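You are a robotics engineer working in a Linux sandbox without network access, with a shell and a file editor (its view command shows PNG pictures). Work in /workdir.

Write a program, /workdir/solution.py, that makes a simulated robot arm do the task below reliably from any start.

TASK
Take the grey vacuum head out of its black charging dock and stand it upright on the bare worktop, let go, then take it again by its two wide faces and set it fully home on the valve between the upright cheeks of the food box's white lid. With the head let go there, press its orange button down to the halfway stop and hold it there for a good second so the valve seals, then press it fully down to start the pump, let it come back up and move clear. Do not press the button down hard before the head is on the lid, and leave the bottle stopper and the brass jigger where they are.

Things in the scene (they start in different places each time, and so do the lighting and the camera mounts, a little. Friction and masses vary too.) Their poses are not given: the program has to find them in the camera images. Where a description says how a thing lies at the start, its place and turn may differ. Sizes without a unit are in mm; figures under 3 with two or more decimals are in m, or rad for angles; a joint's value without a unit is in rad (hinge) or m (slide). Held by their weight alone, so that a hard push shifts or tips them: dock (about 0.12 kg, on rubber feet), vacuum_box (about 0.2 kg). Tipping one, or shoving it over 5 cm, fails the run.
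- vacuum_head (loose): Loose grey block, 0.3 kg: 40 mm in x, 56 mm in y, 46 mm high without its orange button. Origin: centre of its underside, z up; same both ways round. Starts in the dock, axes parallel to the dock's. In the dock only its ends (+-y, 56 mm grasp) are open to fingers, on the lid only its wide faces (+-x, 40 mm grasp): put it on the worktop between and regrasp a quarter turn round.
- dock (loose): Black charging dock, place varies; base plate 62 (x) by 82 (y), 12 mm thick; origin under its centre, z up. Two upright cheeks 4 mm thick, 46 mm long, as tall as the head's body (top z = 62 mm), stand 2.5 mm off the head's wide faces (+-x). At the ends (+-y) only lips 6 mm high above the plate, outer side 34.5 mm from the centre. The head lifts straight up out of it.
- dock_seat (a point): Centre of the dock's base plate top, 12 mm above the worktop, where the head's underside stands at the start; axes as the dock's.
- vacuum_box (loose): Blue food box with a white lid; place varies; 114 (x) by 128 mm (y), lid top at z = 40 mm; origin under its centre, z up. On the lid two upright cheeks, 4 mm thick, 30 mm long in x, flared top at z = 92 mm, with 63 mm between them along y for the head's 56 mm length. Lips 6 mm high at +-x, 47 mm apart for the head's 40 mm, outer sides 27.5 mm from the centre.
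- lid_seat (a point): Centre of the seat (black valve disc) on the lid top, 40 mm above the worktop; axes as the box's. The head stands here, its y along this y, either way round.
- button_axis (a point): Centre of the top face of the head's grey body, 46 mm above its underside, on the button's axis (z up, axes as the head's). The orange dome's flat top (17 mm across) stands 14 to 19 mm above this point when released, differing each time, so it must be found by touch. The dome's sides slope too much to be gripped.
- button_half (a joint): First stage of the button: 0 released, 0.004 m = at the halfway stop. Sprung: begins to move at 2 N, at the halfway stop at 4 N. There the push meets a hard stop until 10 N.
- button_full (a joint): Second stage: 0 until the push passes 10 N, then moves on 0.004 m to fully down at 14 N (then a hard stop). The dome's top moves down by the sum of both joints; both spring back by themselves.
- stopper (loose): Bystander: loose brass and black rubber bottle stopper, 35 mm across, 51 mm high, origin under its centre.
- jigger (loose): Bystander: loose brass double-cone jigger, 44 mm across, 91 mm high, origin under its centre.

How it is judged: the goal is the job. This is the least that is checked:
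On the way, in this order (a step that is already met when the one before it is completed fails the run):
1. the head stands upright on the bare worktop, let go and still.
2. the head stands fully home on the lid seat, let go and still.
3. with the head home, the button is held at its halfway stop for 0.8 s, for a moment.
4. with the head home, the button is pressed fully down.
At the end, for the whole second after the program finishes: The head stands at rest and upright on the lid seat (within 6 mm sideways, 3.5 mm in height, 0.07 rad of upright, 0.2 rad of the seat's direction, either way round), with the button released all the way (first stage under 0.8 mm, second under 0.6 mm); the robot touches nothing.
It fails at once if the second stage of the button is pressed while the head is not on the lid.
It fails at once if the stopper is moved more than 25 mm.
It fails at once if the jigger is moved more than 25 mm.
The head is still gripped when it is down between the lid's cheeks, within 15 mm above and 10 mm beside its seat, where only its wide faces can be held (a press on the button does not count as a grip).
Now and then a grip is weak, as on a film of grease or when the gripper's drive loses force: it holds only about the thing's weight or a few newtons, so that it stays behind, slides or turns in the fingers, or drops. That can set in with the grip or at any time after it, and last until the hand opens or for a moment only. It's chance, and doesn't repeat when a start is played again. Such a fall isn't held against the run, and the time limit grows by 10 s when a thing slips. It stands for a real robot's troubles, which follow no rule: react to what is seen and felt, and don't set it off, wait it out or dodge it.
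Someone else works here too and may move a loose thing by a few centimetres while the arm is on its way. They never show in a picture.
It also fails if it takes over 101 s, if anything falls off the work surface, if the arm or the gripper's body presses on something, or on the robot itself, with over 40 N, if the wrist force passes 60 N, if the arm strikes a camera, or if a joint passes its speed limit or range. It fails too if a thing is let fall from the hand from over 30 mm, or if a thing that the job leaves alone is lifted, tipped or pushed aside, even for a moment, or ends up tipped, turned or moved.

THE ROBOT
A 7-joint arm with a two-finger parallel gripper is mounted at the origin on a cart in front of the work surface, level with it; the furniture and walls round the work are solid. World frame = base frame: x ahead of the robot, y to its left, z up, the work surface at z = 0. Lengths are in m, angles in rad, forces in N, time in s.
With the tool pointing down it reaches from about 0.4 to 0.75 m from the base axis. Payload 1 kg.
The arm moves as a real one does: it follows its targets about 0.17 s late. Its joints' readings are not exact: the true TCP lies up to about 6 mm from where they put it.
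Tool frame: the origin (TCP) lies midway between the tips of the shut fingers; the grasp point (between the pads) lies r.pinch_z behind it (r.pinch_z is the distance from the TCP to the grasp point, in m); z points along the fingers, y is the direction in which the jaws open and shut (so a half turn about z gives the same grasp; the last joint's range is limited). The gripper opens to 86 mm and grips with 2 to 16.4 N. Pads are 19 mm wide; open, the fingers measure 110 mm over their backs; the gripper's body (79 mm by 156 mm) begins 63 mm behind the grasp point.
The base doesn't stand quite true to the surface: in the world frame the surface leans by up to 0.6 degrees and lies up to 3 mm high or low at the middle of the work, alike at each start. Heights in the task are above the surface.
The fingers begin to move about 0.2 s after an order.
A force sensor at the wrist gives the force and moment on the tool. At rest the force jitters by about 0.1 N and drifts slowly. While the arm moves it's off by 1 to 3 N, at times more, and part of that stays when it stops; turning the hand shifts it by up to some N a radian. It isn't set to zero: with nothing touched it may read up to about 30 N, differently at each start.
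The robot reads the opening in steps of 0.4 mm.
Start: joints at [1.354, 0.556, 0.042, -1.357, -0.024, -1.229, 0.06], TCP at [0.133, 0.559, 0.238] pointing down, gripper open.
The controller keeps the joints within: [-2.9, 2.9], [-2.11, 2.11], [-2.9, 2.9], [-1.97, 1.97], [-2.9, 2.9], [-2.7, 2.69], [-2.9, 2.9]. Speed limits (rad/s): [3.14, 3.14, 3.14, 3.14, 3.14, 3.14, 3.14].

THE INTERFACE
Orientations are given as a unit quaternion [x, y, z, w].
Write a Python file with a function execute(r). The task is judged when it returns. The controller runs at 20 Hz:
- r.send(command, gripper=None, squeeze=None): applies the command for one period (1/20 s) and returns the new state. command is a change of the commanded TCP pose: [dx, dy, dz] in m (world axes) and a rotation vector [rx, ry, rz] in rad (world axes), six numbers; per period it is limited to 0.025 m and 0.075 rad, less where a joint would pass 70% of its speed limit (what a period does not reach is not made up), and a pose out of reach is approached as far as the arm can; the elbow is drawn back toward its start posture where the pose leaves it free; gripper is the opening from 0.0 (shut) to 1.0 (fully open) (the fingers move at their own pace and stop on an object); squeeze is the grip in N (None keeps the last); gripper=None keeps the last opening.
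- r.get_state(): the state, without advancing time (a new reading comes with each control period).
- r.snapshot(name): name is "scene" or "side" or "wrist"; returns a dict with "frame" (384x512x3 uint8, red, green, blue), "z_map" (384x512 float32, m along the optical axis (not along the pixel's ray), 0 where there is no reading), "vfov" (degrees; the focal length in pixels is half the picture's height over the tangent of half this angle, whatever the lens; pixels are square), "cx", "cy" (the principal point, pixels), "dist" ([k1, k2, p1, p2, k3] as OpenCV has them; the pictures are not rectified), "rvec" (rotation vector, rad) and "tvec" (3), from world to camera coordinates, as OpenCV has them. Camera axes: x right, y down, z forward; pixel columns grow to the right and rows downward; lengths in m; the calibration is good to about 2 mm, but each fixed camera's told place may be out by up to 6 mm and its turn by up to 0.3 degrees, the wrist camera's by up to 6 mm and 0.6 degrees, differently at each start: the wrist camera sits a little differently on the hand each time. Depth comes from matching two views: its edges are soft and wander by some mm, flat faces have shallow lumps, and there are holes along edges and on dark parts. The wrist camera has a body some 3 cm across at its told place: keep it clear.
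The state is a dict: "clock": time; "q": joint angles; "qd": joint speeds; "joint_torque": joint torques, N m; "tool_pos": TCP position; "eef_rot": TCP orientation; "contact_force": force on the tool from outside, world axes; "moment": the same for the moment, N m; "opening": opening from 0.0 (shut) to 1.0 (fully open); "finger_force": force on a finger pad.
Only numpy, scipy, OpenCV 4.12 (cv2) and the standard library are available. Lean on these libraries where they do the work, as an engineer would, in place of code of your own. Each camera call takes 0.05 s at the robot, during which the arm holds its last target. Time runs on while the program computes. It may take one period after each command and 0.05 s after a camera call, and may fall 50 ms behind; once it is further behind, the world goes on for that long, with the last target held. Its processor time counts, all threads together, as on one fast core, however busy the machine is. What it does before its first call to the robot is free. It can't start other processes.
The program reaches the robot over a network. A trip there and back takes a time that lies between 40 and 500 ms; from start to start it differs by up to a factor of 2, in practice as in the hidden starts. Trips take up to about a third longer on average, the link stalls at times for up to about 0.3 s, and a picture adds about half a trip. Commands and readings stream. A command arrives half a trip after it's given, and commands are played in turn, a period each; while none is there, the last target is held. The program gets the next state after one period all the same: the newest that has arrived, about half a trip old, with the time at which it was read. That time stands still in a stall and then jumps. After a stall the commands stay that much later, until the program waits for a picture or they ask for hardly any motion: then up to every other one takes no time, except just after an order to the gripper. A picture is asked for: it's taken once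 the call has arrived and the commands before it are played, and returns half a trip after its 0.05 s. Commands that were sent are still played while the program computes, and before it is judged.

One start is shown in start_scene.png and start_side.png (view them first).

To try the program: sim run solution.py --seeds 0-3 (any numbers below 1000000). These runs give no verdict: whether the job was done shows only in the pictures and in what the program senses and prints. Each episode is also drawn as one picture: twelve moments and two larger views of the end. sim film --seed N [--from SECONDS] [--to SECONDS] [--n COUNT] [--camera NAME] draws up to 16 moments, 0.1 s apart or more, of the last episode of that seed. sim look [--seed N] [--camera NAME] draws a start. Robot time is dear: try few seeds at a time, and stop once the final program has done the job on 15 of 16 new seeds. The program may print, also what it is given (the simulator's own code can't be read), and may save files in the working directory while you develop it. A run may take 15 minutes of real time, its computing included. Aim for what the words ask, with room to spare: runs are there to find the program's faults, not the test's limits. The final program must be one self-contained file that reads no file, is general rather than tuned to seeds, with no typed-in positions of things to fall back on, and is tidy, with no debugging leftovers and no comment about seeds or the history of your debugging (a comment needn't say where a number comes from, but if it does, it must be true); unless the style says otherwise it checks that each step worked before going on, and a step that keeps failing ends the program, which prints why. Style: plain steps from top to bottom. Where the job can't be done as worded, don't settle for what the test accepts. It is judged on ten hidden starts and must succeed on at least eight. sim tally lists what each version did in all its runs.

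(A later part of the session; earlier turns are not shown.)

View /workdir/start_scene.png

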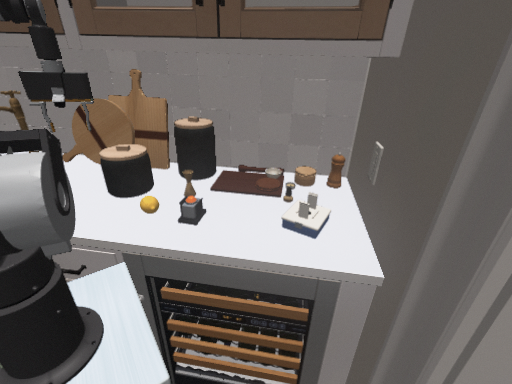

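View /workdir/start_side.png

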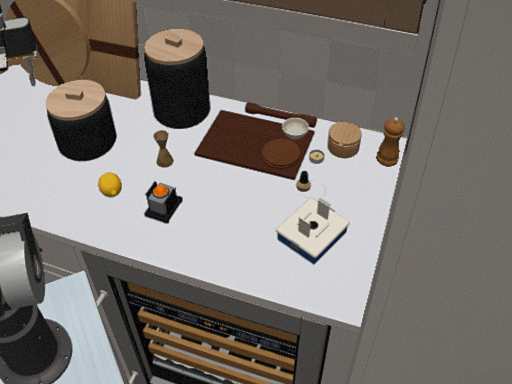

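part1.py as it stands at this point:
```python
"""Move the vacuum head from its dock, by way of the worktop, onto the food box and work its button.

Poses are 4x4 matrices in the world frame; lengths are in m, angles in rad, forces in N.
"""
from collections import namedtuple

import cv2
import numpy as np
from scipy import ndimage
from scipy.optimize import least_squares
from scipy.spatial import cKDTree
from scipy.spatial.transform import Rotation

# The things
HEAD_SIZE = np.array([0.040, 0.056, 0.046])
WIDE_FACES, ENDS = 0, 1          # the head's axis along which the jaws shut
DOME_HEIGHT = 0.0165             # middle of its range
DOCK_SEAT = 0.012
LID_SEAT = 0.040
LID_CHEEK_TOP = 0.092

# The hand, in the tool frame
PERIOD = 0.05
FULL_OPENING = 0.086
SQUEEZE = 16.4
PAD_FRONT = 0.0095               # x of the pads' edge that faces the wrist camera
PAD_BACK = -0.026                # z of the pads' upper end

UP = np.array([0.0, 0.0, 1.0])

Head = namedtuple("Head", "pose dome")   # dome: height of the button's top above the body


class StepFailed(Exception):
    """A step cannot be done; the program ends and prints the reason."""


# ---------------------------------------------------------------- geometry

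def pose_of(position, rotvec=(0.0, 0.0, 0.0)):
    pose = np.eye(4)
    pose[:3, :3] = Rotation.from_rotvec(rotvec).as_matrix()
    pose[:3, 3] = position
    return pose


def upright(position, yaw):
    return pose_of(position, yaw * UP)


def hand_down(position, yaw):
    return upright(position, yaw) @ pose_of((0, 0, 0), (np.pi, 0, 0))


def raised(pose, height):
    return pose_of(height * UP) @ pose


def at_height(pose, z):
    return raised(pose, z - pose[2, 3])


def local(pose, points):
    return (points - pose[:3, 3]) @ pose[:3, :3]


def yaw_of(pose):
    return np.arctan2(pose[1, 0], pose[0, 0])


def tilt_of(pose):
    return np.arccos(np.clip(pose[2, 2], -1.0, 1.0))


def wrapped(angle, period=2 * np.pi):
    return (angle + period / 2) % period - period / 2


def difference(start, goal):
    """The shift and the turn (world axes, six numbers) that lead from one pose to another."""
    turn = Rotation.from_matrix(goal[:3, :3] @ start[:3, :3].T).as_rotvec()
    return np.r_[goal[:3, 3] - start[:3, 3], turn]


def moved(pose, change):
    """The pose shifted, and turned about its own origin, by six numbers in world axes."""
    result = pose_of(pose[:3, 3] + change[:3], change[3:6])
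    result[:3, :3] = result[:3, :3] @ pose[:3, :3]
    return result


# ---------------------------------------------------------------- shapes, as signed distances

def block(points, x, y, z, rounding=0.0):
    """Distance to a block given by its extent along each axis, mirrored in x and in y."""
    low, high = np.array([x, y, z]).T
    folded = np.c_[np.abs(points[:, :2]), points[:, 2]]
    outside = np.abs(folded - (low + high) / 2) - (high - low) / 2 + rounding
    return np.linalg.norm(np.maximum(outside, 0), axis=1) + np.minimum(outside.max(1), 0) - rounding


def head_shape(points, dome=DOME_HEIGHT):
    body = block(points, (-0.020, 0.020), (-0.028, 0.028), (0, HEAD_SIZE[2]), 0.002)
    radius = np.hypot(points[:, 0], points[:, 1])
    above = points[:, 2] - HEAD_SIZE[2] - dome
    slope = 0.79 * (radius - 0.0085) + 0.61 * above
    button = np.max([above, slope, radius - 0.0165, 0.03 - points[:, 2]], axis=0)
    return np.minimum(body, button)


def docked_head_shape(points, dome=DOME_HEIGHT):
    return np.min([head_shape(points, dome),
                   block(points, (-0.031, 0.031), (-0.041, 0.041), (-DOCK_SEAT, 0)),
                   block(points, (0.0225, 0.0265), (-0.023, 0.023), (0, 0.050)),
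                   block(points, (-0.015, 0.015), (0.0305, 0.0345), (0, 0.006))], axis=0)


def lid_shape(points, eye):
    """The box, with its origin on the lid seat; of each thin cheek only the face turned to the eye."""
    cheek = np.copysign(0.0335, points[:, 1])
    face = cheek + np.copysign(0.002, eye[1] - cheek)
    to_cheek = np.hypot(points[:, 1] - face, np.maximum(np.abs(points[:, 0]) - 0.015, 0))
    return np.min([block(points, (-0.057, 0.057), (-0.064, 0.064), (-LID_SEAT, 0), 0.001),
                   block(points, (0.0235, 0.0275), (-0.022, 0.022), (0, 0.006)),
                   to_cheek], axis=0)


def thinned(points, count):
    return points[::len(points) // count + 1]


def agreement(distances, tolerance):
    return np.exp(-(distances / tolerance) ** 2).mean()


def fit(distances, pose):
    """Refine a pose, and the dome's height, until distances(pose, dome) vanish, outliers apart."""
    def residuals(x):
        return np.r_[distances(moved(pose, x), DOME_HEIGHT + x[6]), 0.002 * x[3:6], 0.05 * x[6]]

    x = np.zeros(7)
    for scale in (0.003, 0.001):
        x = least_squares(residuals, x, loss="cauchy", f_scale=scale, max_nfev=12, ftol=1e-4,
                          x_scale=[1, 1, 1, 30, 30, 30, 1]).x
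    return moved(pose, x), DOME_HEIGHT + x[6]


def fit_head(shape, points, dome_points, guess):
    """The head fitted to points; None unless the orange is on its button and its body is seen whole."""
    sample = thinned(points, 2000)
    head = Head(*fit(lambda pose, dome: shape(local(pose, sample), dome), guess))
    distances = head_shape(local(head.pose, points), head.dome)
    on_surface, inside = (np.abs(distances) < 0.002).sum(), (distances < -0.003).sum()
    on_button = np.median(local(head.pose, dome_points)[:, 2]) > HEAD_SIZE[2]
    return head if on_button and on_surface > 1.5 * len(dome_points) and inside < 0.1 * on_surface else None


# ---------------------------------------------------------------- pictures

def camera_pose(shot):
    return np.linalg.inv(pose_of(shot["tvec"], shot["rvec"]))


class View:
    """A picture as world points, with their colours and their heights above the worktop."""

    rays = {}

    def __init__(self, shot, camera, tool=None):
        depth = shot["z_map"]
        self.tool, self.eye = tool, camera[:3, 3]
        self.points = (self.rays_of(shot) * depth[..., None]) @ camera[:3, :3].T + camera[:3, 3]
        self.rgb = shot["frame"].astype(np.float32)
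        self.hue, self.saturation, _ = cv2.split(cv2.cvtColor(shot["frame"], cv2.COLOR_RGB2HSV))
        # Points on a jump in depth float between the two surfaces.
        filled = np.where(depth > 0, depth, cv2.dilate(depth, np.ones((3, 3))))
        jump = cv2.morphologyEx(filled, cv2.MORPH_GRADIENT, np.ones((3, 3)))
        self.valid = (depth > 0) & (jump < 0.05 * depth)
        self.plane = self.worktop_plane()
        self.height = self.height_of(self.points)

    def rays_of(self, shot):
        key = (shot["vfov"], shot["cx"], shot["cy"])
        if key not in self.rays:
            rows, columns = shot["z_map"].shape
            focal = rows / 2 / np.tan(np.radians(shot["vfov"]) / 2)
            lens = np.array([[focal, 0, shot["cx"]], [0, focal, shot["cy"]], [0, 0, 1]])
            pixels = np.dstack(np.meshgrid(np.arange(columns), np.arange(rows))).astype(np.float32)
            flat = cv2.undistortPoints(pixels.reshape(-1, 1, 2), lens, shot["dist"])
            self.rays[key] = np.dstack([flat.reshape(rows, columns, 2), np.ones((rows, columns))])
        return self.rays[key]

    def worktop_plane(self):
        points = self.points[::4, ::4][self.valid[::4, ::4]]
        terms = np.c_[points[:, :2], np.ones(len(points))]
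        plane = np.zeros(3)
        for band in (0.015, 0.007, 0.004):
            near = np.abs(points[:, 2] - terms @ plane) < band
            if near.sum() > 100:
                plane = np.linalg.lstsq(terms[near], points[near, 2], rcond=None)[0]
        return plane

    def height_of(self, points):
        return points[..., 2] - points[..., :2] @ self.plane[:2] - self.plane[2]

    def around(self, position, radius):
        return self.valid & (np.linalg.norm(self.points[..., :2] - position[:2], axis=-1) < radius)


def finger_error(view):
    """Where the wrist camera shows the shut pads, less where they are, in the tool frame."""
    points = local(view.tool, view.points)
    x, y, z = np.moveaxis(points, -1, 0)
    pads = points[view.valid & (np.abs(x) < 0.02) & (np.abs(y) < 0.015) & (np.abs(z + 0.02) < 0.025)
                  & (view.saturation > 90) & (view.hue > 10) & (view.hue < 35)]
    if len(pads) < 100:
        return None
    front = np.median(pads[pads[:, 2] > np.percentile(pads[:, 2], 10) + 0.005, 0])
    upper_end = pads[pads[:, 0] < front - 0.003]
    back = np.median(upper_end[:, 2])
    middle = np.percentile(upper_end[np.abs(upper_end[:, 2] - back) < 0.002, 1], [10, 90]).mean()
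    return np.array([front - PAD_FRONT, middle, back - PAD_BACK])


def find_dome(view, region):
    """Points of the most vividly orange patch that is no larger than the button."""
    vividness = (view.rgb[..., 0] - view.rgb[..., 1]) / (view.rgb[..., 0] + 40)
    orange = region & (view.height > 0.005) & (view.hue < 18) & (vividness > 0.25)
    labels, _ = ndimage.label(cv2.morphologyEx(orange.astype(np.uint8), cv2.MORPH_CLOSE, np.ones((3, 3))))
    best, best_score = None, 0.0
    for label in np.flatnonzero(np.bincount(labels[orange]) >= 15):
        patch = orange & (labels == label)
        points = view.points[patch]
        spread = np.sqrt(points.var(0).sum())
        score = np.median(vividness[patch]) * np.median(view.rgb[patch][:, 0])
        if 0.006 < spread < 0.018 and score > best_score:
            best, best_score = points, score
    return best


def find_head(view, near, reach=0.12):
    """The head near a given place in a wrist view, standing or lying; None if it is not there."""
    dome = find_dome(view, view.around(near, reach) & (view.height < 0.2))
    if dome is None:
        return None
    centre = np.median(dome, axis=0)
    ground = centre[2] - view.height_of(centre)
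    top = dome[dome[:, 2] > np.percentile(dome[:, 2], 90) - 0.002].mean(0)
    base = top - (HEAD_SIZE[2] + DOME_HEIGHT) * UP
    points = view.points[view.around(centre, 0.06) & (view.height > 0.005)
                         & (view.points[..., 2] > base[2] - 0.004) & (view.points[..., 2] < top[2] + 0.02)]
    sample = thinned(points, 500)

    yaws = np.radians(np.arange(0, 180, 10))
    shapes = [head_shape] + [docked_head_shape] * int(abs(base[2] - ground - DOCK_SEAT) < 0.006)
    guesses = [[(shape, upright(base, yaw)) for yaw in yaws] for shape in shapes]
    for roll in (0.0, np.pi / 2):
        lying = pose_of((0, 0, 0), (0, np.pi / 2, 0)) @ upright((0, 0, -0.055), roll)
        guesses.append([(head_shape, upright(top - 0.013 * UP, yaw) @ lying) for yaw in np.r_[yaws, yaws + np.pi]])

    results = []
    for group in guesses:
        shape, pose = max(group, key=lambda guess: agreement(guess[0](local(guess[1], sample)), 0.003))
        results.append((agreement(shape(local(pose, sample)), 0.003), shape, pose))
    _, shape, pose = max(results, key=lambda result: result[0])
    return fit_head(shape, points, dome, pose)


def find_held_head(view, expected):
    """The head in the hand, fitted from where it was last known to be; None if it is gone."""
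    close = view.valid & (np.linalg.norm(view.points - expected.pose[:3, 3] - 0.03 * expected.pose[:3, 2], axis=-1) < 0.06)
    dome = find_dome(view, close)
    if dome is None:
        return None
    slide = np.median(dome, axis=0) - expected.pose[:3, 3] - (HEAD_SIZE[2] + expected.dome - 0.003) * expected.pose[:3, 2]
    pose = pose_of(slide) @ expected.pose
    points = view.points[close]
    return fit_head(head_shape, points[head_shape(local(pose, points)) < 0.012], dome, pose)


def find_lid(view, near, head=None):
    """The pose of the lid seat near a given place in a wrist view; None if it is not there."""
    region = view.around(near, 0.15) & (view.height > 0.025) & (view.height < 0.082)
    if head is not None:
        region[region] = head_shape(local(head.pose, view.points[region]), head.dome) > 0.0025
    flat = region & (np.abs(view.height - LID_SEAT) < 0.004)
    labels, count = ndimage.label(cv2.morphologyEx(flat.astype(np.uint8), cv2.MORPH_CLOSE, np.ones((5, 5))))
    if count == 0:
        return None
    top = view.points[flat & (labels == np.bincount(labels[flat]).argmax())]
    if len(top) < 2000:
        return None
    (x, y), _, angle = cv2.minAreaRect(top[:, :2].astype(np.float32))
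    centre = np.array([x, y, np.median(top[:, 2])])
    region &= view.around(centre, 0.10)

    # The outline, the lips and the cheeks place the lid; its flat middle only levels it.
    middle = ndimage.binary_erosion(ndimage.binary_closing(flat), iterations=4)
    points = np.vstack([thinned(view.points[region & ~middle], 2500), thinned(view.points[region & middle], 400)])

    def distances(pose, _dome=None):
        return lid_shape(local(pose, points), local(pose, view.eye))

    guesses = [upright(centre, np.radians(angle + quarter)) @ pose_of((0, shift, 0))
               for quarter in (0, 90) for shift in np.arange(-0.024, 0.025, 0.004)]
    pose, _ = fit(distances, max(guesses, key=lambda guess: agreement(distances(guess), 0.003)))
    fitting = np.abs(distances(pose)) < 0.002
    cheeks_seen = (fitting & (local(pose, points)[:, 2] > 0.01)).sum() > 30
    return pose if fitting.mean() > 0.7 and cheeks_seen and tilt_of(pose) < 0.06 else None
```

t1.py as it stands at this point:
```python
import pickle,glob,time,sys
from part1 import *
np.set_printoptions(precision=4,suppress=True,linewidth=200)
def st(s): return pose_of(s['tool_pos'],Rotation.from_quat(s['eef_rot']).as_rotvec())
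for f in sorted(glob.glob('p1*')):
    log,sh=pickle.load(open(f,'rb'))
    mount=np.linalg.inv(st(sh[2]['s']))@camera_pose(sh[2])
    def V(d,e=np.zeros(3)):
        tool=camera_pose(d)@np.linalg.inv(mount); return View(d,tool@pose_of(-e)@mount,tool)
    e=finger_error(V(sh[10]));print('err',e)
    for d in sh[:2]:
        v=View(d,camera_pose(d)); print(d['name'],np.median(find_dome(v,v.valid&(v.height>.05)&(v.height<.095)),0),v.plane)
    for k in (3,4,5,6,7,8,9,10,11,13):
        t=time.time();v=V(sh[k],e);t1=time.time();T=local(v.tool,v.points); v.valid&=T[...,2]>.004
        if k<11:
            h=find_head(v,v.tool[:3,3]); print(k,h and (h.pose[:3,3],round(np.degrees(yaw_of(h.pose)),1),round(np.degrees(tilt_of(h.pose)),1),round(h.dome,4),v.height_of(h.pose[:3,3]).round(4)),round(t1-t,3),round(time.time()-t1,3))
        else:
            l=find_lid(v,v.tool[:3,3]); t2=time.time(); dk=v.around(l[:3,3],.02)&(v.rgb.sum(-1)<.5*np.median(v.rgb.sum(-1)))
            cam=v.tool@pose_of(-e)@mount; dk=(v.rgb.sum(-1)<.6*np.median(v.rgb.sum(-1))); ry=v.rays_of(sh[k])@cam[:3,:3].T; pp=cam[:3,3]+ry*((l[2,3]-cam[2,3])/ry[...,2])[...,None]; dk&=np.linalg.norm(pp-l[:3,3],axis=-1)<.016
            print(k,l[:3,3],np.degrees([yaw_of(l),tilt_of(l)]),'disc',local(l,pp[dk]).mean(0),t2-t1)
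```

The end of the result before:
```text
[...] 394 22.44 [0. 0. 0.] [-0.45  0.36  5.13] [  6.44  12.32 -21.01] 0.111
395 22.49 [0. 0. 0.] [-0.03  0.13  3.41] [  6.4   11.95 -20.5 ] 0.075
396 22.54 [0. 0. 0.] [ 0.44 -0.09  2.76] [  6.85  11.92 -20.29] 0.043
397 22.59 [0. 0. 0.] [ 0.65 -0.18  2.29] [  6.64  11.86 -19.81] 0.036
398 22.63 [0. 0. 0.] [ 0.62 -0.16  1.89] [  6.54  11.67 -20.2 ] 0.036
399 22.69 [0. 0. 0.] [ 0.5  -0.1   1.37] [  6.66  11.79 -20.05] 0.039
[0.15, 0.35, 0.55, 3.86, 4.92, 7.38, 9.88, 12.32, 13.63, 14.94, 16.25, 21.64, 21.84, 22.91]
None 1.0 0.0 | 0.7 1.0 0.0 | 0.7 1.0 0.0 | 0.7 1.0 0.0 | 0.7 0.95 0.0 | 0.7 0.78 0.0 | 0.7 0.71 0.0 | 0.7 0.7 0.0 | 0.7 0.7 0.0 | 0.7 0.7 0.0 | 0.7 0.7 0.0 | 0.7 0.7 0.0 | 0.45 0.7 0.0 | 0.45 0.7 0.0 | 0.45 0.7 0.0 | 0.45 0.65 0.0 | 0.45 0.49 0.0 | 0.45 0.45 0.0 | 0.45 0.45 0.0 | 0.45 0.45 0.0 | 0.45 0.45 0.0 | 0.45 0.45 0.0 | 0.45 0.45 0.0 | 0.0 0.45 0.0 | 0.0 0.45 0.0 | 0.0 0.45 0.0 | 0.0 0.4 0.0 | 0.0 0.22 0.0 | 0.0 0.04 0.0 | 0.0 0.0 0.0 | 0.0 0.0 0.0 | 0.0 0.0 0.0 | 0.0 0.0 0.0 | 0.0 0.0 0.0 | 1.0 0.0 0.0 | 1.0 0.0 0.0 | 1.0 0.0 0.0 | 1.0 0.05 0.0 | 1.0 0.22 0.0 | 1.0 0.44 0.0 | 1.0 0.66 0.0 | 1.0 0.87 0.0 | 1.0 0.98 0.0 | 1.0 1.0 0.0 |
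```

```bash
cd /workdir; python3 - <<'E'
s=open('part1.py').read()
s=s.replace('''UP = np.array''','''# The moves
GRIP_HEIGHT = 0.016              # fingertips above the head's underside, clear of the lips
HOVER = 0.086                    # fingertips above the head's underside for a close look
TRAVEL_HEIGHT = 0.125            # fingertips above the cheeks and bystanders, wrist below the cupboard
FAST, CAREFUL = 0.35, 0.07       # top speeds, m/s
TURN_SPEED = 1.3                 # rad/s
BUMP = 7.0                       # force that stops a careful move
TRIES = 4

UP = np.array''')
s=s.replace('''# ---------------------------------------------------------------- geometry''','''class Mishap(Exception):
    """One try at a step went wrong; the step can be tried again."""


# ---------------------------------------------------------------- geometry''')
open('part1.py','w').write(s)
E
cat > part2.py <<'E'


def find_box_roughly(view):
    """The place of the largest flat patch at the lid's height that has blue beneath it."""
    flat = thinned(view.points[view.valid & (np.abs(view.height - LID_SEAT) < 0.008)], 6000)[:, :2]
    blue = view.points[view.valid & (np.abs(view.height - 0.015) < 0.02) & (np.abs(view.hue - 110.0) < 15)
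                       & (view.saturation > 70)][:, :2]
    if len(blue) < 10:
        return None
    flat = flat[cKDTree(blue).query_ball_point(flat, 0.13, return_length=True) >= 10]
    if len(flat) < 50:
        return None
    centre = flat[cKDTree(flat).query_ball_point(flat, 0.055, return_length=True).argmax()]
    for _ in range(3):
        centre = flat[np.linalg.norm(flat - centre, axis=1) < 0.085].mean(0)
    return np.r_[centre, LID_SEAT]


class Surroundings:
    """A height map of the worktop, kept up to date, and the tall things that the hand must avoid."""

    CELL = 0.008
    AXIS = np.arange(-0.9, 0.9, CELL)
    # The corners of the gripper's body and the far side of the wrist camera
    HAND_OUTLINE = np.array([[x, y, 0] for x in (-0.04, 0.04) for y in (-0.078, 0.078)] + [[0.095, -0.02, 0]])

    def __init__(self, views):
        self.places = np.dstack(np.meshgrid(self.AXIS, self.AXIS, indexing="ij")) + self.CELL / 2
        self.height = np.full(self.places.shape[:2], np.nan)
        for view in views:
            self.update(view)
        points = np.vstack([view.points[view.valid][::5] for view in views])
        points = points[np.linalg.norm(points[:, :2], axis=1) > 0.35]
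        self.tall = cKDTree(points[(points[:, 2] > 0.11) & (points[:, 2] < 0.35), :2])
        self.overhead = cKDTree(points[(points[:, 2] > 0.35) & (points[:, 2] < 0.6), :2])

    def update(self, view, held=None):
        keep = view.valid & (view.height > -0.015) & (view.height < 0.11) & (np.abs(view.points[..., :2]).max(-1) < 0.89)
        points, heights = view.points[keep], view.height[keep]
        if held is not None:
            apart = np.abs(local(held.pose, points) - 0.03 * UP).max(1) > 0.04
            points, heights = points[apart], heights[apart]
        cells = ((points[:, :2] - self.AXIS[0]) / self.CELL).astype(int)
        seen = np.full_like(self.height, -np.inf)
        np.maximum.at(seen, tuple(cells.T), heights)
        self.height = np.where(np.isfinite(seen), seen, self.height)

    def room(self):
        """For every cell, the distance to the nearest thing, edge or unseen patch."""
        taken = ndimage.median_filter((~(self.height < 0.010)).astype(np.uint8), 3)
        return ndimage.distance_transform_edt(taken == 0) * self.CELL

    def room_at(self, position):
        return self.room()[tuple(((position[:2] - self.AXIS[0]) / self.CELL).astype(int))]

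    def bare_spot(self, start, goal):
        """A spot with room for the open hand to turn, with little detour between two places."""
        room = self.room()
        radius = np.linalg.norm(self.places, axis=-1)
        usable = (room > 0.06) & (radius > 0.47) & (radius < 0.70)
        places, room = self.places[usable], room[usable]
        if len(places) == 0:
            raise StepFailed("there is no bare spot on the worktop to stand the head on")
        cost = (np.linalg.norm(places - start[:2], axis=1) + np.linalg.norm(places - goal[:2], axis=1)
                + 15 * np.maximum(0.095 - room, 0)
                + 15 * np.maximum(0.13 - self.tall.query(places)[0], 0)
                + 5 * np.maximum(0.08 - self.overhead.query(places)[0], 0))
        return np.r_[places[cost.argmin()], 0.0]

    def highest_between(self, start, goal):
        line = np.linspace(start[:2], goal[:2], 30)
        beside = np.linalg.norm(self.places[:, :, None] - line[::3], axis=-1).min(-1) < 0.07
        return np.nanmax(self.height[beside], initial=0.0)

    def best_yaw(self, position, yaws, present):
        """Of several hand yaws, one that keeps the hand clear, the last joint in range and the turn short."""
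        bearing = np.arctan2(position[1], position[0])

        def cost(yaw):
            clearance = self.tall.query(local(np.linalg.inv(hand_down(position, yaw)), self.HAND_OUTLINE)[:, :2])[0].min()
            twist = abs(wrapped(yaw - bearing))
            turn = abs(wrapped(yaw - bearing) - wrapped(present - bearing))
            return 200 * max(0.03 - clearance, 0) + 15 * max(twist - 2.6, 0) + 0.5 * twist + 0.5 * turn

        return min(yaws, key=cost)


# ---------------------------------------------------------------- the arm

class Arm:
    """The robot, with the pose it was last told to reach and what its fingers should be holding."""

    def __init__(self, robot):
        self.robot = robot
        self.state = robot.get_state()
        self.recent = [self.state]
        self.target = self.pose
        self.held_width = None
        self.moved_at = 0.0
        self.delay = 0.5
        self.mount = None

    @property
    def pose(self):
        return pose_of(self.state["tool_pos"], Rotation.from_quat(self.state["eef_rot"]).as_rotvec())

    @property
    def width(self):
        return self.state["opening"] * FULL_OPENING

    def force(self, readings=3):
        return np.mean([state["contact_force"] for state in self.recent[-readings:]], axis=0)

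    def send(self, change=np.zeros(6), **gripper):
        self.state = self.robot.send(change, **gripper)
        self.recent = self.recent[-20:] + [self.state]
        self.target = moved(self.target, change)
        if change.any() or gripper:
            self.moved_at = self.state["clock"]
        if self.held_width is not None and self.width < self.held_width - 0.005:
            self.held_width = None
            raise Mishap("the head slipped out of the fingers")

    def wait(self, seconds):
        """Hold still until that long after the last order is known to have reached the robot."""
        while self.state["clock"] < self.moved_at + self.delay + seconds:
            self.send()

    def settle(self, speed=0.006):
        self.wait(0.2)
        for _ in range(30):
            before = self.recent[-3]
            elapsed = self.state["clock"] - before["clock"]
            if np.linalg.norm(self.state["tool_pos"] - before["tool_pos"]) < speed * elapsed:
                return
            self.send()

    def order_width(self, width):
        self.held_width = None
        self.send(gripper=min(width / FULL_OPENING, 1.0), squeeze=SQUEEZE)

    def wait_for_fingers(self):
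        self.wait(0.35)
        for _ in range(40):
            before = self.recent[-3]
            if self.state["clock"] > before["clock"] and abs(self.state["opening"] - before["opening"]) < 0.006:
                return
            self.send()

    def move(self, goal, speed=FAST, guarded=False):
        """Go to a pose in a straight line; a guarded move backs off if it meets something."""
        change = difference(self.target, goal)
        if abs(change[5]) > np.pi / 2:
            # Turn the way round that does not carry the last joint through its limit.
            bearing = np.arctan2(goal[1, 3], goal[0, 3])
            turn = wrapped(yaw_of(goal) - bearing) - wrapped(yaw_of(self.target) - bearing)
            if turn * change[5] < 0:
                change[3:] *= 1 - 2 * np.pi / np.linalg.norm(change[3:])
        distance, angle = np.linalg.norm(change[:3]), np.linalg.norm(change[3:])
        seconds = max(1.35 * distance / speed, 1.35 * angle / TURN_SPEED, 2.6 * np.sqrt(distance), 0.15)
        count = int(np.ceil(seconds / PERIOD))
        phase = (np.arange(count) + 0.5) / count
        shares = np.minimum(np.minimum(phase, 1 - phase), 0.25)
        unloaded = self.force()
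        for share in shares / shares.sum():
            self.send(share * change)
            if guarded:
                self.back_off_if_bumped(unloaded)
        while guarded and self.state["clock"] < self.moved_at + self.delay + 0.2:
            self.send()
            self.back_off_if_bumped(unloaded)

    def back_off_if_bumped(self, unloaded):
        if np.linalg.norm(self.force(2) - unloaded) > BUMP:
            retreat = difference(self.target, raised(self.pose, 0.004))
            for _ in range(3):
                self.send(retreat / 3)
            raise Mishap("the hand met something on its way down")

    def rise_to(self, z, speed=FAST):
        if self.target[2, 3] < z:
            self.move(at_height(self.target, z), speed)

    def fixed_view(self, name):
        asked_at = self.robot.get_state()["clock"]
        shot = self.robot.snapshot(name)
        self.delay = min(self.delay, self.robot.get_state()["clock"] - asked_at)
        return View(shot, camera_pose(shot))

    def calibrate(self):
        """With the arm at rest and the fingers shut, find where the wrist camera really sits."""
        shot = self.robot.snapshot("wrist")
        self.state = self.robot.get_state()
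        self.told_mount = np.linalg.inv(self.pose) @ camera_pose(shot)
        error = finger_error(View(shot, camera_pose(shot), self.pose))
        if error is not None and np.abs(error).max() < 0.012:
            self.mount = pose_of(-error) @ self.told_mount

    def look(self):
        """A wrist view from rest, with the gripper's own points left out."""
        self.settle()
        shot = self.robot.snapshot("wrist")
        self.send()
        if np.linalg.norm(difference(self.target, self.pose) * [1, 1, 1, 0.1, 0.1, 0.1]) > 0.0008:
            self.target = self.pose      # what the arm could not reach is not made up
        tool = camera_pose(shot) @ np.linalg.inv(self.told_mount)
        view = View(shot, tool @ self.mount, tool)
        x, y, z = np.moveaxis(local(tool, view.points), -1, 0)
        view.valid &= (z > -0.06) & ~((z < 0.006) & (np.abs(x) < 0.016) & (np.abs(np.abs(y) - self.width / 2 - 0.011) < 0.013))
        return view


# ---------------------------------------------------------------- the steps

class Job:
    """What is known about the scene, and the things the arm can do in it."""

    def __init__(self, robot):
        self.arm = Arm(robot)
        self.view = None         # the latest wrist view
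        self.head = None         # where the head was last seen or put
        self.lid = None          # where the lid seat was last seen

    def look(self):
        self.view = self.arm.look()
        return self.view

    def report(self, text):
        print(f"{self.arm.state['clock']:5.1f} s  {text}")

    def survey(self):
        """Find the head and the box roughly, map the worktop and calibrate the wrist camera."""
        arm = self.arm
        arm.order_width(0.0)
        for _ in range(TRIES):
            views = [arm.fixed_view("scene"), arm.fixed_view("side")]
            button = self.find_button_roughly(views)
            box = next((box for box in map(find_box_roughly, views[::-1]) if box is not None), None)
            if button is not None and box is not None:
                break
        else:
            raise StepFailed("the fixed cameras do not show the head and the box")
        self.head = Head(upright(np.r_[button[:2], DOCK_SEAT], 0.0), DOME_HEIGHT)
        self.lid = upright(box, 0.0)
        self.surroundings = Surroundings(views)

        arm.wait_for_fingers()
        for _ in range(TRIES):
            arm.calibrate()
            if arm.mount is not None:
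                break
        else:
            raise StepFailed("the wrist camera does not show the finger pads")
        arm.order_width(FULL_OPENING)

    @staticmethod
    def find_button_roughly(views):
        for view in views[::-1]:
            dome = find_dome(view, view.around(np.zeros(2), 0.82) & (view.height < 0.12))
            if dome is not None:
                return np.median(dome, axis=0)
        return None

    def travel_to(self, position, z, yaws=None):
        """Bring the empty hand over a place, pointing down, at one of the given yaws."""
        arm = self.arm
        if yaws is None:
            yaws = yaw_of(arm.target) + np.radians(np.arange(0, 360, 15))
        goal = hand_down(np.r_[position[:2], z], self.surroundings.best_yaw(position, yaws, yaw_of(arm.target)))
        if np.linalg.norm(arm.target[:2, 3] - position[:2]) > 0.04:
            arm.rise_to(TRAVEL_HEIGHT)
            arm.move(at_height(goal, max(z, arm.target[2, 3])))
        arm.rise_to(z)
        arm.move(goal)

    def see_head(self):
        """Update the head's pose from a new wrist view; False if it is not in the view."""
        view = self.look()
        self.surroundings.update(view)
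        head = find_head(view, self.head.pose[:3, 3], reach=0.2)
        if head is not None:
            self.head = head
        return head is not None

    def search_head(self):
        """Look for the head where it was last, then from further back, then with the fixed cameras."""
        place = self.head.pose[:3, 3]
        self.travel_to(place, TRAVEL_HEIGHT)
        if self.see_head():
            return
        self.travel_to(place * (1 - 0.07 / np.linalg.norm(place[:2])), TRAVEL_HEIGHT + 0.04)
        if self.see_head():
            return
        button = self.find_button_roughly([self.arm.fixed_view("scene"), self.arm.fixed_view("side")])
        if button is not None:
            self.head = Head(upright(button, 0.0), DOME_HEIGHT)
            self.travel_to(button, TRAVEL_HEIGHT)
            if self.see_head():
                return
        raise StepFailed("the head is nowhere to be seen")

    def stands_on_worktop(self):
        return tilt_of(self.head.pose) < 0.08 and abs(self.view.height_of(self.head.pose[:3, 3])) < 0.005

    def has_room_for_fingers(self, faces):
        """Whether the last view shows free space beside a pair of the head's faces."""
        points = self.view.points[self.view.around(self.head.pose[:3, 3], 0.09) & (self.view.height > 0.008)]
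        seen = local(self.head.pose, points)
        gap = np.abs(seen[:, faces]) - HEAD_SIZE[faces] / 2
        blocked = (gap > 0.003) & (gap < 0.024) & (np.abs(seen[:, 1 - faces]) < 0.013) & (seen[:, 2] > GRIP_HEIGHT - 0.004)
        return blocked.sum() < 40

    def hover_over_head(self, faces):
        """Bring the open jaws in line with a pair of faces, until a fresh view agrees."""
        arm = self.arm
        for _ in range(TRIES):
            position = self.head.pose[:3, 3]
            yaw = yaw_of(self.head.pose) + (np.pi / 2 if faces == WIDE_FACES else 0.0)
            self.travel_to(position, position[2] + HOVER, [yaw, yaw + np.pi])
            if not self.see_head():
                raise Mishap("the head is not where it was")
            yaw = yaw_of(self.head.pose) + (np.pi / 2 if faces == WIDE_FACES else 0.0)
            turn = wrapped(yaw - yaw_of(arm.target), np.pi)
            if np.linalg.norm(self.head.pose[:2, 3] - arm.target[:2, 3]) < 0.008 and abs(turn) < 0.15:
                return hand_down(self.head.pose[:3, 3], yaw_of(arm.target) + turn)
        raise Mishap("the head does not stay in one place")

    def pick_up(self, faces):
        """Grip the head by a pair of faces, lift it a little and see that it came along."""
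        arm = self.arm
        arm.order_width(HEAD_SIZE[faces] + 0.028)
        grip = raised(self.hover_over_head(faces), GRIP_HEIGHT)
        arm.move(at_height(grip, arm.target[2, 3] - 0.008))
        arm.move(grip, CAREFUL, guarded=True)
        arm.settle()
        if np.linalg.norm(arm.pose[:3, 3] - grip[:3, 3]) > 0.006:
            raise Mishap("the hand cannot reach the head")
        arm.order_width(0.0)
        arm.wait_for_fingers()
        if abs(arm.width - HEAD_SIZE[faces]) > 0.003:
            raise Mishap(f"the jaws stopped at {1000 * arm.width:.0f} mm")
        arm.held_width = arm.width
        self.in_hand = np.linalg.inv(arm.pose) @ self.head.pose
        arm.move(raised(grip, 0.010), CAREFUL)
        if self.see_held_head() > 0.005:
            raise Mishap("the head stayed behind")

    def see_held_head(self):
        """Update where the head sits in the hand from a new view; returns how far it has slid down."""
        view = self.look()
        head = find_held_head(view, Head(view.tool @ self.in_hand, self.head.dome))
        if head is None:
            raise Mishap("the head is not seen in the hand")
        before, self.in_hand = self.in_hand, np.linalg.inv(view.tool) @ head.pose
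        self.head = head
        self.surroundings.update(view, head)
        return self.in_hand[2, 3] - before[2, 3]

    def hand_for(self, head_pose):
        """The hand's pose that brings the held head to a pose."""
        return head_pose @ np.linalg.inv(self.in_hand)

    def carry_to(self, place, above):
        """Lift the head over what is in the way and bring it above a place."""
        arm = self.arm
        start = self.head.pose[:3, 3]
        ground = start[2] - self.view.height_of(start)
        z = max(ground + min(self.surroundings.highest_between(start, place[:3, 3]), LID_CHEEK_TOP) + 0.012, place[2, 3] + above)
        arm.rise_to(arm.target[2, 3] + z - start[2], 1.5 * CAREFUL)
        arm.move(self.hand_for(at_height(place, z)))

    def set_down(self, place):
        """Lower the held head until its weight is borne, then let go and draw the hand up."""
        arm = self.arm
        goal = self.hand_for(place)
        arm.move(raised(goal, 0.003), CAREFUL, guarded=True)
        arm.settle()
        unloaded = arm.force()[2]
        while arm.force(2)[2] - unloaded < 2.5:
            if arm.target[2, 3] < goal[2, 3] - 0.008:
                raise Mishap("no ground was felt under the head")
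            arm.send(np.r_[-0.006 * PERIOD * UP, 0, 0, 0])
        arm.move(at_height(arm.target, arm.pose[2, 3] - 0.0005))
        self.head = Head(place, self.head.dome)
        self.let_go()

    def let_go(self):
        arm = self.arm
        arm.order_width(max(arm.width, HEAD_SIZE[0]) + 0.028)
        arm.wait_for_fingers()
        arm.move(raised(arm.target, HOVER - GRIP_HEIGHT if arm.target[2, 3] < 0.075 else 0.02), 2 * CAREFUL)

    def recover(self, mishap):
        """After a mishap: put down what is still held, open the hand and find the head again."""
        arm = self.arm
        self.report(f"{mishap}; trying again")
        if arm.held_width is not None:
            try:
                self.lower_in_place()
            except Mishap:
                pass
        self.head = Head(upright(arm.pose[:3, 3], 0.0), self.head.dome)
        self.let_go()
        self.search_head()

    def lower_in_place(self):
        arm = self.arm
        arm.settle()
        unloaded = arm.force()[2]
        while arm.force(2)[2] - unloaded < 2.5 and arm.target[2, 3] > GRIP_HEIGHT:
            arm.send(np.r_[-0.015 * PERIOD * UP, 0, 0, 0])
        arm.move(at_height(arm.target, arm.pose[2, 3]))

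    def stand_head_on_worktop(self):
        """Take the head by whichever faces are free and stand it where its wide faces can be gripped."""
        for _ in range(TRIES):
            try:
                if tilt_of(self.head.pose) > 0.5:
                    raise StepFailed("the head lies on its side")
                self.pick_up(ENDS if self.has_room_for_fingers(ENDS) else WIDE_FACES)
                self.put_on_bare_spot()
                self.hover_over_head(WIDE_FACES)
            except Mishap as mishap:
                self.recover(mishap)
            if self.stands_on_worktop() and self.has_room_for_fingers(WIDE_FACES):
                self.report("the head stands on the worktop")
                return
        raise StepFailed("the head could not be stood on the worktop")

    def put_on_bare_spot(self):
        yaw = yaw_of(self.head.pose)
        for _ in range(TRIES):
            spot = self.surroundings.bare_spot(self.head.pose[:3, 3], self.lid[:3, 3])
            spot[2] = -self.view.height_of(spot)
            expected_room = self.surroundings.room_at(spot)
            self.carry_to(upright(spot, yaw), 0.03)
            self.see_held_head()
            if self.surroundings.room_at(spot) > min(expected_room - 0.01, 0.07):
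                spot[2] -= self.view.height_of(spot)
                self.set_down(upright(spot, yaw))
                return
        raise Mishap("the spot on the worktop does not stay free")

    def see_lid(self, head=None):
        lid = find_lid(self.view, self.lid[:3, 3], head)
        if lid is None:
            raise Mishap("the lid is not seen")
        shift = np.linalg.norm(lid[:2, 3] - self.lid[:2, 3])
        self.lid = lid
        return shift

    def seat_pose(self):
        """The head's pose on the seat, the way round that is nearer to how it is now."""
        yaw = yaw_of(self.head.pose)
        return upright(self.lid[:3, 3], yaw + wrapped(yaw_of(self.lid) - yaw, np.pi))

    def is_home(self):
        offset = local(self.lid, self.head.pose[:3, 3])
        return (np.abs(offset[:2]).max() < 0.0045 and abs(offset[2]) < 0.002
                and tilt_of(np.linalg.inv(self.lid) @ self.head.pose) < 0.05
                and abs(wrapped(yaw_of(self.head.pose) - yaw_of(self.lid), np.pi)) < 0.15)

    def seat_head_on_lid(self):
        """Take the head by its wide faces, set it between the cheeks and see that it is home."""
        for _ in range(TRIES):
            if tilt_of(self.head.pose) > 0.5 or not self.has_room_for_fingers(WIDE_FACES):
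                self.stand_head_on_worktop()
            try:
                self.pick_up(WIDE_FACES)
                self.put_on_seat()
                if not self.see_head():
                    raise Mishap("the head is not seen on the lid")
                self.see_lid(self.head)
                if self.is_home():
                    self.report("the head is home on the lid")
                    return
                self.report("the head is not fully home; trying again")
            except Mishap as mishap:
                self.recover(mishap)
        raise StepFailed("the head could not be set home on the lid")

    def put_on_seat(self):
        arm = self.arm
        over_cheeks = LID_CHEEK_TOP - LID_SEAT + 0.012
        hand_yaw = self.surroundings.best_yaw(self.lid[:3, 3], yaw_of(self.lid) + np.array([-0.5, 0.5]) * np.pi, yaw_of(arm.target))
        self.carry_to(upright(self.lid[:3, 3], yaw_of(self.head.pose) + hand_yaw - yaw_of(arm.target)), over_cheeks)
        for height in (over_cheeks, 0.018):
            for _ in range(TRIES):
                self.see_held_head()
                self.see_lid(self.head)
                error = difference(self.head.pose, self.seat_pose())
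                if np.linalg.norm(error[:2]) < 0.006 and np.linalg.norm(error[3:]) < 0.1:
                    break
                arm.move(self.hand_for(raised(self.seat_pose(), height)))
            else:
                raise Mishap("the head does not line up with the seat")
            arm.move(self.hand_for(at_height(self.seat_pose(), self.head.pose[2, 3])))
            if height == over_cheeks:
                arm.move(self.hand_for(raised(self.seat_pose(), 0.018)), CAREFUL, guarded=True)
        self.set_down(self.seat_pose())

    def work_button(self):
        arm = self.arm
        top = hand_down(self.head.pose[:3, 3] + (HEAD_SIZE[2] + self.head.dome) * self.head.pose[:3, 2], yaw_of(arm.target))
        arm.order_width(0.0)
        arm.wait_for_fingers()
        arm.move(raised(top, 0.004), CAREFUL)
        arm.wait(0.8)
        f0 = arm.force(6)[2]
        while arm.force(1)[2] - f0 < 20 and arm.target[2, 3] > top[2, 3] - 0.02:
            arm.send(np.r_[-0.002 * PERIOD * UP, 0, 0, 0])
            print('P %.2f %.2f %.2f %.2f' % (arm.state['clock'], 1e3*(arm.target[2,3]-top[2,3]), 1e3*(arm.pose[2,3]-top[2,3]), arm.force(1)[2]-f0))
        arm.move(raised(top, 0.03), CAREFUL)


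def execute(r):
    job = Job(r)
    try:
        job.survey()
        job.search_head()
        job.stand_head_on_worktop()
        job.seat_head_on_lid()
        job.work_button()
    except StepFailed as reason:
        job.report(f"stopped: {reason}")
E
cat > dbg.py <<'E'


import pickle as _pk, time as _tm, traceback as _tb
_execute=execute
class _Rec:
    def __init__(s,r): s.r=r; s.log=[]; s.shots=[]; s.pinch_z=r.pinch_z
    def get_state(s): return s.r.get_state()
    def send(s,c,**k):
        st=s.r.send(c,**k); s.log.append((np.array(c),k,st)); return st
    def snapshot(s,n):
        d=s.r.snapshot(n); s.shots.append(dict(d,name=n,s=s.r.get_state())); return d
def _f(p): return 'None' if p is None else '%s yaw %.1f tilt %.1f'%((p[:3,3]*1e3).round(1),np.degrees(yaw_of(p)),np.degrees(tilt_of(p)))
def _wrap(name,show):
    f=globals()[name]
    def g(*a,**k):
        o=f(*a,**k); print('   %.1f'%_R.r.get_state()['clock'],name,show(o,a)); return o
    globals()[name]=g
_wrap('find_head',lambda o,a:o and _f(o.pose)+' h %.1f dome %.1f tool %s'%(1e3*a[0].height_of(o.pose[:3,3]),1e3*o.dome,(a[0].tool[:3,3]*1e3).round(1)))
_wrap('find_held_head',lambda o,a:o and _f(o.pose)+' inhand %s'%(1e3*local(a[0].tool,o.pose[:3,3])).round(1))
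_wrap('find_lid',lambda o,a:_f(o))
_wrap('finger_error',lambda o,a:o is not None and (o*1e3).round(1))
def execute(r):
    global _R
    _R=_Rec(r)
    try: _execute(_R)
    except Exception: print(_tb.format_exc())
    finally:
        n='logs/%d.pkl'%int(_tm.time()*1000); print(n); _pk.dump((_R.log,_R.shots),open(n,'wb'))
E
python3 - <<'E'
s=open('/workdir/part2.py').read()
# coarse yaw of the box from the fixed view
s=s.replace('''    """The place of the largest flat patch at the lid's height that has blue beneath it."""''','''    """The lid seat, from the largest flat patch at the lid's height that has blue beside it."""''')
s=s.replace('''    return np.r_[centre, LID_SEAT]
''','''    cheeks = view.points[view.around(centre, 0.055) & (np.abs(view.height - 0.072) < 0.02)][:, :2]
    if len(cheeks) < 10:
        return None
    along = np.linalg.eigh(np.cov(cheeks.T))[1][:, 1]
    return upright(np.r_[centre, LID_SEAT], np.arctan2(along[1], along[0]) + np.pi / 2)
''').replace("self.lid = upright(box, 0.0)","self.lid = box")
open('/workdir/part2.py','w').write(s)
E
mkdir -p logs; cat part1.py part2.py > solution.py; cat > t2.py <<'E'
import pickle,glob,time
from solution import *
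o=[]
for f in sorted(glob.glob('p1*')):
    log,sh=pickle.load(open(f,'rb')); t=time.time()
    vs=[View(d,camera_pose(d)) for d in sh[1::-1]]
    for v in vs:
        b=find_box_roughly(v); print(b[:3,3],np.degrees(yaw_of(b)),time.time()-t)
    h=Job.find_button_roughly(vs); S=Surroundings(vs); sp=S.bare_spot(h,b[:3,3]); print(h,sp,S.room_at(sp),S.highest_between(h,sp),time.time()-t)
    a=cv2.applyColorMap(np.clip((np.nan_to_num(S.height)+.01)/.1*255,0,255).astype('uint8'),cv2.COLORMAP_TURBO);a[np.isnan(S.height)]=0
    b=cv2.applyColorMap(np.clip(S.room()/.12*255,0,255).astype('uint8'),cv2.COLORMAP_TURBO); i=((sp[:2]+.9)/.008).astype(int); a[i[0],i[1]]=255
    o.append(cv2.resize(np.hstack([a[:110:-1,:70:-1],b[:110:-1,:70:-1]]),None,fx=4,fy=4,interpolation=0))
cv2.imwrite('m.png',np.vstack(o))
E
python3 t2.py
```

View /workdir/m.png

```text
[ 0.64419457 -0.04696598  0.04      ] 152.25851412826202 0.10673809051513672
[ 0.66038763 -0.03296634  0.04      ] 148.04149676475208 0.13295722007751465
[0.39546438 0.15920079 0.06494046] [0.528 0.064 0.   ] 0.10244998779892558 0.07488473461320316 0.2345435619354248
[0.42954614 0.22829238 0.04      ] -54.638934518955836 0.02628159523010254
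[0.44012513 0.24353674 0.04      ] -51.350356241001776 0.04847240447998047
[ 0.64095396 -0.08695585  0.06545127] [0.52  0.112 0.   ] 0.09633275663033837 0.08190734847036395 0.14159560203552246
```

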